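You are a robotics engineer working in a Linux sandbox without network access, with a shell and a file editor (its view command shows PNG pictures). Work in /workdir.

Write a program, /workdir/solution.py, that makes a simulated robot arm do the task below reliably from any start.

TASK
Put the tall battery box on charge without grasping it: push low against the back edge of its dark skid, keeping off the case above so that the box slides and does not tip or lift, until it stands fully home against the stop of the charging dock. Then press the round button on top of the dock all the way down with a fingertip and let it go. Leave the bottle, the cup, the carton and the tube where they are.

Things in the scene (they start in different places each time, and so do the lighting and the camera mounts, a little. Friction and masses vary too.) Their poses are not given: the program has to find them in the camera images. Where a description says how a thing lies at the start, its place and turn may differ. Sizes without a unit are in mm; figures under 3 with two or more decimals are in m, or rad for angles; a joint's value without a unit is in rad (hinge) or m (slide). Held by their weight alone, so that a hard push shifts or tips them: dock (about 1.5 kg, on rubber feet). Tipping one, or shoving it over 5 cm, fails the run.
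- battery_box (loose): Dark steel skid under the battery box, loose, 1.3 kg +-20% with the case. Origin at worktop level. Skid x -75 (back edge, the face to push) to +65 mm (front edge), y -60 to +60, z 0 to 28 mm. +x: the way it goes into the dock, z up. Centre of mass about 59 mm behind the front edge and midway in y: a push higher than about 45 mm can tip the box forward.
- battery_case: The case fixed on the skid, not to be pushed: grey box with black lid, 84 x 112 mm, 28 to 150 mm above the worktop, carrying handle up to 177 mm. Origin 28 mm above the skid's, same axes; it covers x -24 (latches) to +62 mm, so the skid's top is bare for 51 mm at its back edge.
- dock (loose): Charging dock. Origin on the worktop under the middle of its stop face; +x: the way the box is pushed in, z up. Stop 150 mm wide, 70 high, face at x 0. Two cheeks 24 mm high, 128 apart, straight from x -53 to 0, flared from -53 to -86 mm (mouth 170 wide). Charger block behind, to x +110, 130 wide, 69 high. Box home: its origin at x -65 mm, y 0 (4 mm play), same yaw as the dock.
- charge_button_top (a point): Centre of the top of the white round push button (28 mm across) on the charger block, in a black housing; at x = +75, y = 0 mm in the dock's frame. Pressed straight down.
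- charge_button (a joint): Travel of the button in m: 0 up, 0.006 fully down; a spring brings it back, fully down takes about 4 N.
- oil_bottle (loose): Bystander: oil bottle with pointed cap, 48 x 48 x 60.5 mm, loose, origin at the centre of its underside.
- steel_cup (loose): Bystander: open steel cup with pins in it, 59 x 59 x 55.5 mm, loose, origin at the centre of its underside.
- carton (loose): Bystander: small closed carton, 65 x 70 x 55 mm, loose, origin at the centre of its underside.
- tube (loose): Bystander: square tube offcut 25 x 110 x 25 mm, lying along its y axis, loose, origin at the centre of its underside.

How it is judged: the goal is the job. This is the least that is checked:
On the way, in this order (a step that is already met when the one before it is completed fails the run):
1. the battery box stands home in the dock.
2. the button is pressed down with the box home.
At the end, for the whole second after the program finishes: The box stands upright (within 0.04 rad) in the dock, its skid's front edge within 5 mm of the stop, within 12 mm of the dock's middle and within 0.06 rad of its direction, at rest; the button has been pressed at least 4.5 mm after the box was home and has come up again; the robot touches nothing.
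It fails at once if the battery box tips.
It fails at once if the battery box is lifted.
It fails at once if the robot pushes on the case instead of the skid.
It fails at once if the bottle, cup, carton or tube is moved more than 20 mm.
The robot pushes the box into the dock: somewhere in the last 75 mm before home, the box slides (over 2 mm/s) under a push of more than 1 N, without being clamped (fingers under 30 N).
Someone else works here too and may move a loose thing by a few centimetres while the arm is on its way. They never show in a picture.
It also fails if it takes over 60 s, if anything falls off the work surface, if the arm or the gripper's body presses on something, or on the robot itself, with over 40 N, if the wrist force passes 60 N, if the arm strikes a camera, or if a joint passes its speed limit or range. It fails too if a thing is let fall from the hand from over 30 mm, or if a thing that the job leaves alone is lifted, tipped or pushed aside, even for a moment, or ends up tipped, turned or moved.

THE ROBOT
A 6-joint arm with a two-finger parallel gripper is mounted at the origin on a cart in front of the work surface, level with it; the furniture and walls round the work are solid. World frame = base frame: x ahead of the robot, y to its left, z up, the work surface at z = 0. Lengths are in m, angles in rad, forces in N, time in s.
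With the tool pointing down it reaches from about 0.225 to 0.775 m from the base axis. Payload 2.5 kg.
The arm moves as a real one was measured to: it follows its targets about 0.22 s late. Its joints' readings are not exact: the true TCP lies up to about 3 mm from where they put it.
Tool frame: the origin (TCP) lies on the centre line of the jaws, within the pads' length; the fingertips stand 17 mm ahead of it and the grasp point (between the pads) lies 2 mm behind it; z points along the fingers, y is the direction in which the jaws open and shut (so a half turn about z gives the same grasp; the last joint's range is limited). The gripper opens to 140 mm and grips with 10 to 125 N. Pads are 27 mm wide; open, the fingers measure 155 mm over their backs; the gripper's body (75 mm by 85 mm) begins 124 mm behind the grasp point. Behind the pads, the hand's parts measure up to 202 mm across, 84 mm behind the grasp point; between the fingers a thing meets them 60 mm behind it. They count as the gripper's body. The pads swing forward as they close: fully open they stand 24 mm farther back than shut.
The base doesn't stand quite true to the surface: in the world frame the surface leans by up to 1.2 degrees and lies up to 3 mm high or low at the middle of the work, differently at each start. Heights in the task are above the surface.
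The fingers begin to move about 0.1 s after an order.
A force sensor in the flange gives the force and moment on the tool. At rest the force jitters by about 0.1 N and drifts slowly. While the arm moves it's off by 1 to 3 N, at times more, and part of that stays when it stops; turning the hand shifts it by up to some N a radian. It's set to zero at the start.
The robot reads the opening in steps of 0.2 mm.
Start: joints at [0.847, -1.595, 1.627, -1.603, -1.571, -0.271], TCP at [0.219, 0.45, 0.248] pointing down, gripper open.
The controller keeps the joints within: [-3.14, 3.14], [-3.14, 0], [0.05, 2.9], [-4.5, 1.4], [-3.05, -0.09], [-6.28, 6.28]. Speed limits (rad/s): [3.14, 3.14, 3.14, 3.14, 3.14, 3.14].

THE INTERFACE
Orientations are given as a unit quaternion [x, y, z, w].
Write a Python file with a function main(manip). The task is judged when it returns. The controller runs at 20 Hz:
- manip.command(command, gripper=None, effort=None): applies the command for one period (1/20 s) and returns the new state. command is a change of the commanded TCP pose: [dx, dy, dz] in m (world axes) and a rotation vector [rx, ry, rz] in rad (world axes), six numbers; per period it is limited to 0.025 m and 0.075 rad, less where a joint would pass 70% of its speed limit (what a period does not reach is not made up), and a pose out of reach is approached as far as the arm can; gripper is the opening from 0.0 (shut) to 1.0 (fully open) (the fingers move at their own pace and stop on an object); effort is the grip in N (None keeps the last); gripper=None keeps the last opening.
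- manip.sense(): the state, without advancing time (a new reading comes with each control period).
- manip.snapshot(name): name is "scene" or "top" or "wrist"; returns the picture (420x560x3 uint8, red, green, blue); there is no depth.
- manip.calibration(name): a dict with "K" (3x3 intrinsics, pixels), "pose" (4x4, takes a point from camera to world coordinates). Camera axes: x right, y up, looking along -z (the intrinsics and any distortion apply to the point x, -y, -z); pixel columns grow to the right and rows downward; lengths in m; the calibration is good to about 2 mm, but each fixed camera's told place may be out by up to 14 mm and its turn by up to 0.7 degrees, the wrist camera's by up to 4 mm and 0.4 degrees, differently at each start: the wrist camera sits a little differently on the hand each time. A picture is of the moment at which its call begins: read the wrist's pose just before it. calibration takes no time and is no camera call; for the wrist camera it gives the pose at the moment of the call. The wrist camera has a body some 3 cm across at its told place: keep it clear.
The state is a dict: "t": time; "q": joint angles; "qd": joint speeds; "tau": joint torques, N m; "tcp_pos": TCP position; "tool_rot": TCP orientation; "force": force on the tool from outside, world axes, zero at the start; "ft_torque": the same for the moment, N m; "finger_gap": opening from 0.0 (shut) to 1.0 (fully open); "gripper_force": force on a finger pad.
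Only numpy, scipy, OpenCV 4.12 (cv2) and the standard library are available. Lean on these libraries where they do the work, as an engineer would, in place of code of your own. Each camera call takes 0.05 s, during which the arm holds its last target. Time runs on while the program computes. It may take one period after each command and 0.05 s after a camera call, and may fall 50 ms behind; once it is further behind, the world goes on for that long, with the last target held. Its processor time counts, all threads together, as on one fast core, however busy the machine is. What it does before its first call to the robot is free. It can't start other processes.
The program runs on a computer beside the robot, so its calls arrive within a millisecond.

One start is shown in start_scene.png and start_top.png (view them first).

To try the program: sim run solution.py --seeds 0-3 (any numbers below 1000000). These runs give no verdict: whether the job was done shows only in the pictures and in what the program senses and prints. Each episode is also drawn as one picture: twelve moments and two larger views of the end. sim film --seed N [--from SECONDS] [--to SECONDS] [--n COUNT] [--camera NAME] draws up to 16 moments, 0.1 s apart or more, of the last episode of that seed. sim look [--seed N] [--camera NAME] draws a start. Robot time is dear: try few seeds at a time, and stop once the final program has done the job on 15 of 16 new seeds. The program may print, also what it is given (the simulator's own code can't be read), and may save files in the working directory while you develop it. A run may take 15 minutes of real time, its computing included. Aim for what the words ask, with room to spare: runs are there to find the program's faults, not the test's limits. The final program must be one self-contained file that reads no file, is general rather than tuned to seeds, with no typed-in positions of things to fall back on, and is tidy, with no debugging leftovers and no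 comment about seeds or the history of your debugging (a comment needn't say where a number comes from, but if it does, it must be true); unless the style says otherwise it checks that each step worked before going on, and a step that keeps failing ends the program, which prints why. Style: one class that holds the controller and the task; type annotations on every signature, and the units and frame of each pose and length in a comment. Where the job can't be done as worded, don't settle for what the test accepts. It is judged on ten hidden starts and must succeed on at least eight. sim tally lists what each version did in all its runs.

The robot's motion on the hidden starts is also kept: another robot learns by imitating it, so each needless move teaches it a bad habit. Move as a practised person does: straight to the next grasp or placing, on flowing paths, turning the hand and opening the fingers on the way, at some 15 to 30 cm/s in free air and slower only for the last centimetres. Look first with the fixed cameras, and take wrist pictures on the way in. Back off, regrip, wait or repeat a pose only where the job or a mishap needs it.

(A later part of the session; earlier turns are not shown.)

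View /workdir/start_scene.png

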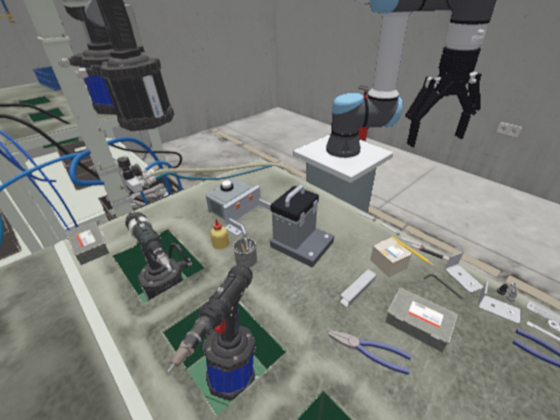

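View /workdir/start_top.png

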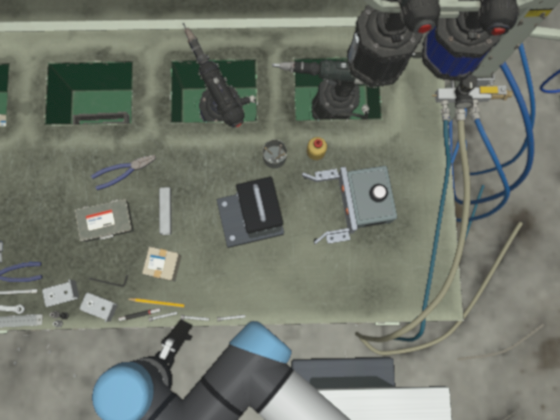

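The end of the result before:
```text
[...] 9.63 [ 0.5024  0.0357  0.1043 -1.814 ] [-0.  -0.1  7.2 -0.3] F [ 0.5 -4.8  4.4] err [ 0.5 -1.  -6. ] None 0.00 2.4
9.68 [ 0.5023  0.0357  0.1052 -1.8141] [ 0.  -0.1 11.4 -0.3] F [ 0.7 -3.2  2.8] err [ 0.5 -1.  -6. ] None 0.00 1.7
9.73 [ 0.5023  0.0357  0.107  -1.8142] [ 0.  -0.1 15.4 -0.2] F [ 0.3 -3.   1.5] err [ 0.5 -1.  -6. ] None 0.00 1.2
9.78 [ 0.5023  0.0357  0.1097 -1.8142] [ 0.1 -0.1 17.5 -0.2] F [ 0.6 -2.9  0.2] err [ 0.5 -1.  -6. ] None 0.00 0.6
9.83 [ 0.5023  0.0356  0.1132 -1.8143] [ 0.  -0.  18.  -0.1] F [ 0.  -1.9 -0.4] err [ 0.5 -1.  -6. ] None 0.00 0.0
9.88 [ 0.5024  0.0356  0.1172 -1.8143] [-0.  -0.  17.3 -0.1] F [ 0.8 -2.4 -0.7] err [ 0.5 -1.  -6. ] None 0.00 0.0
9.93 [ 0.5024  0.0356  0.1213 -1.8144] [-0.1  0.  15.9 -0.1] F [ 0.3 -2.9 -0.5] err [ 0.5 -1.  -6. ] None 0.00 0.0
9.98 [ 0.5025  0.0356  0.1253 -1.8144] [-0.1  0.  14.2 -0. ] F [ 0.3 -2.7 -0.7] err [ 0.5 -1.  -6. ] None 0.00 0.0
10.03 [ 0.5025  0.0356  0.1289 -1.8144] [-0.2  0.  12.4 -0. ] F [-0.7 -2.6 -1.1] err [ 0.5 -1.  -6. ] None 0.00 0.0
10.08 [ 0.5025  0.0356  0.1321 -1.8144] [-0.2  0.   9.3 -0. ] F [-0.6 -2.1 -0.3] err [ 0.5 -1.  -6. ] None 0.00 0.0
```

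View /workdir/pics/film_3_0.png

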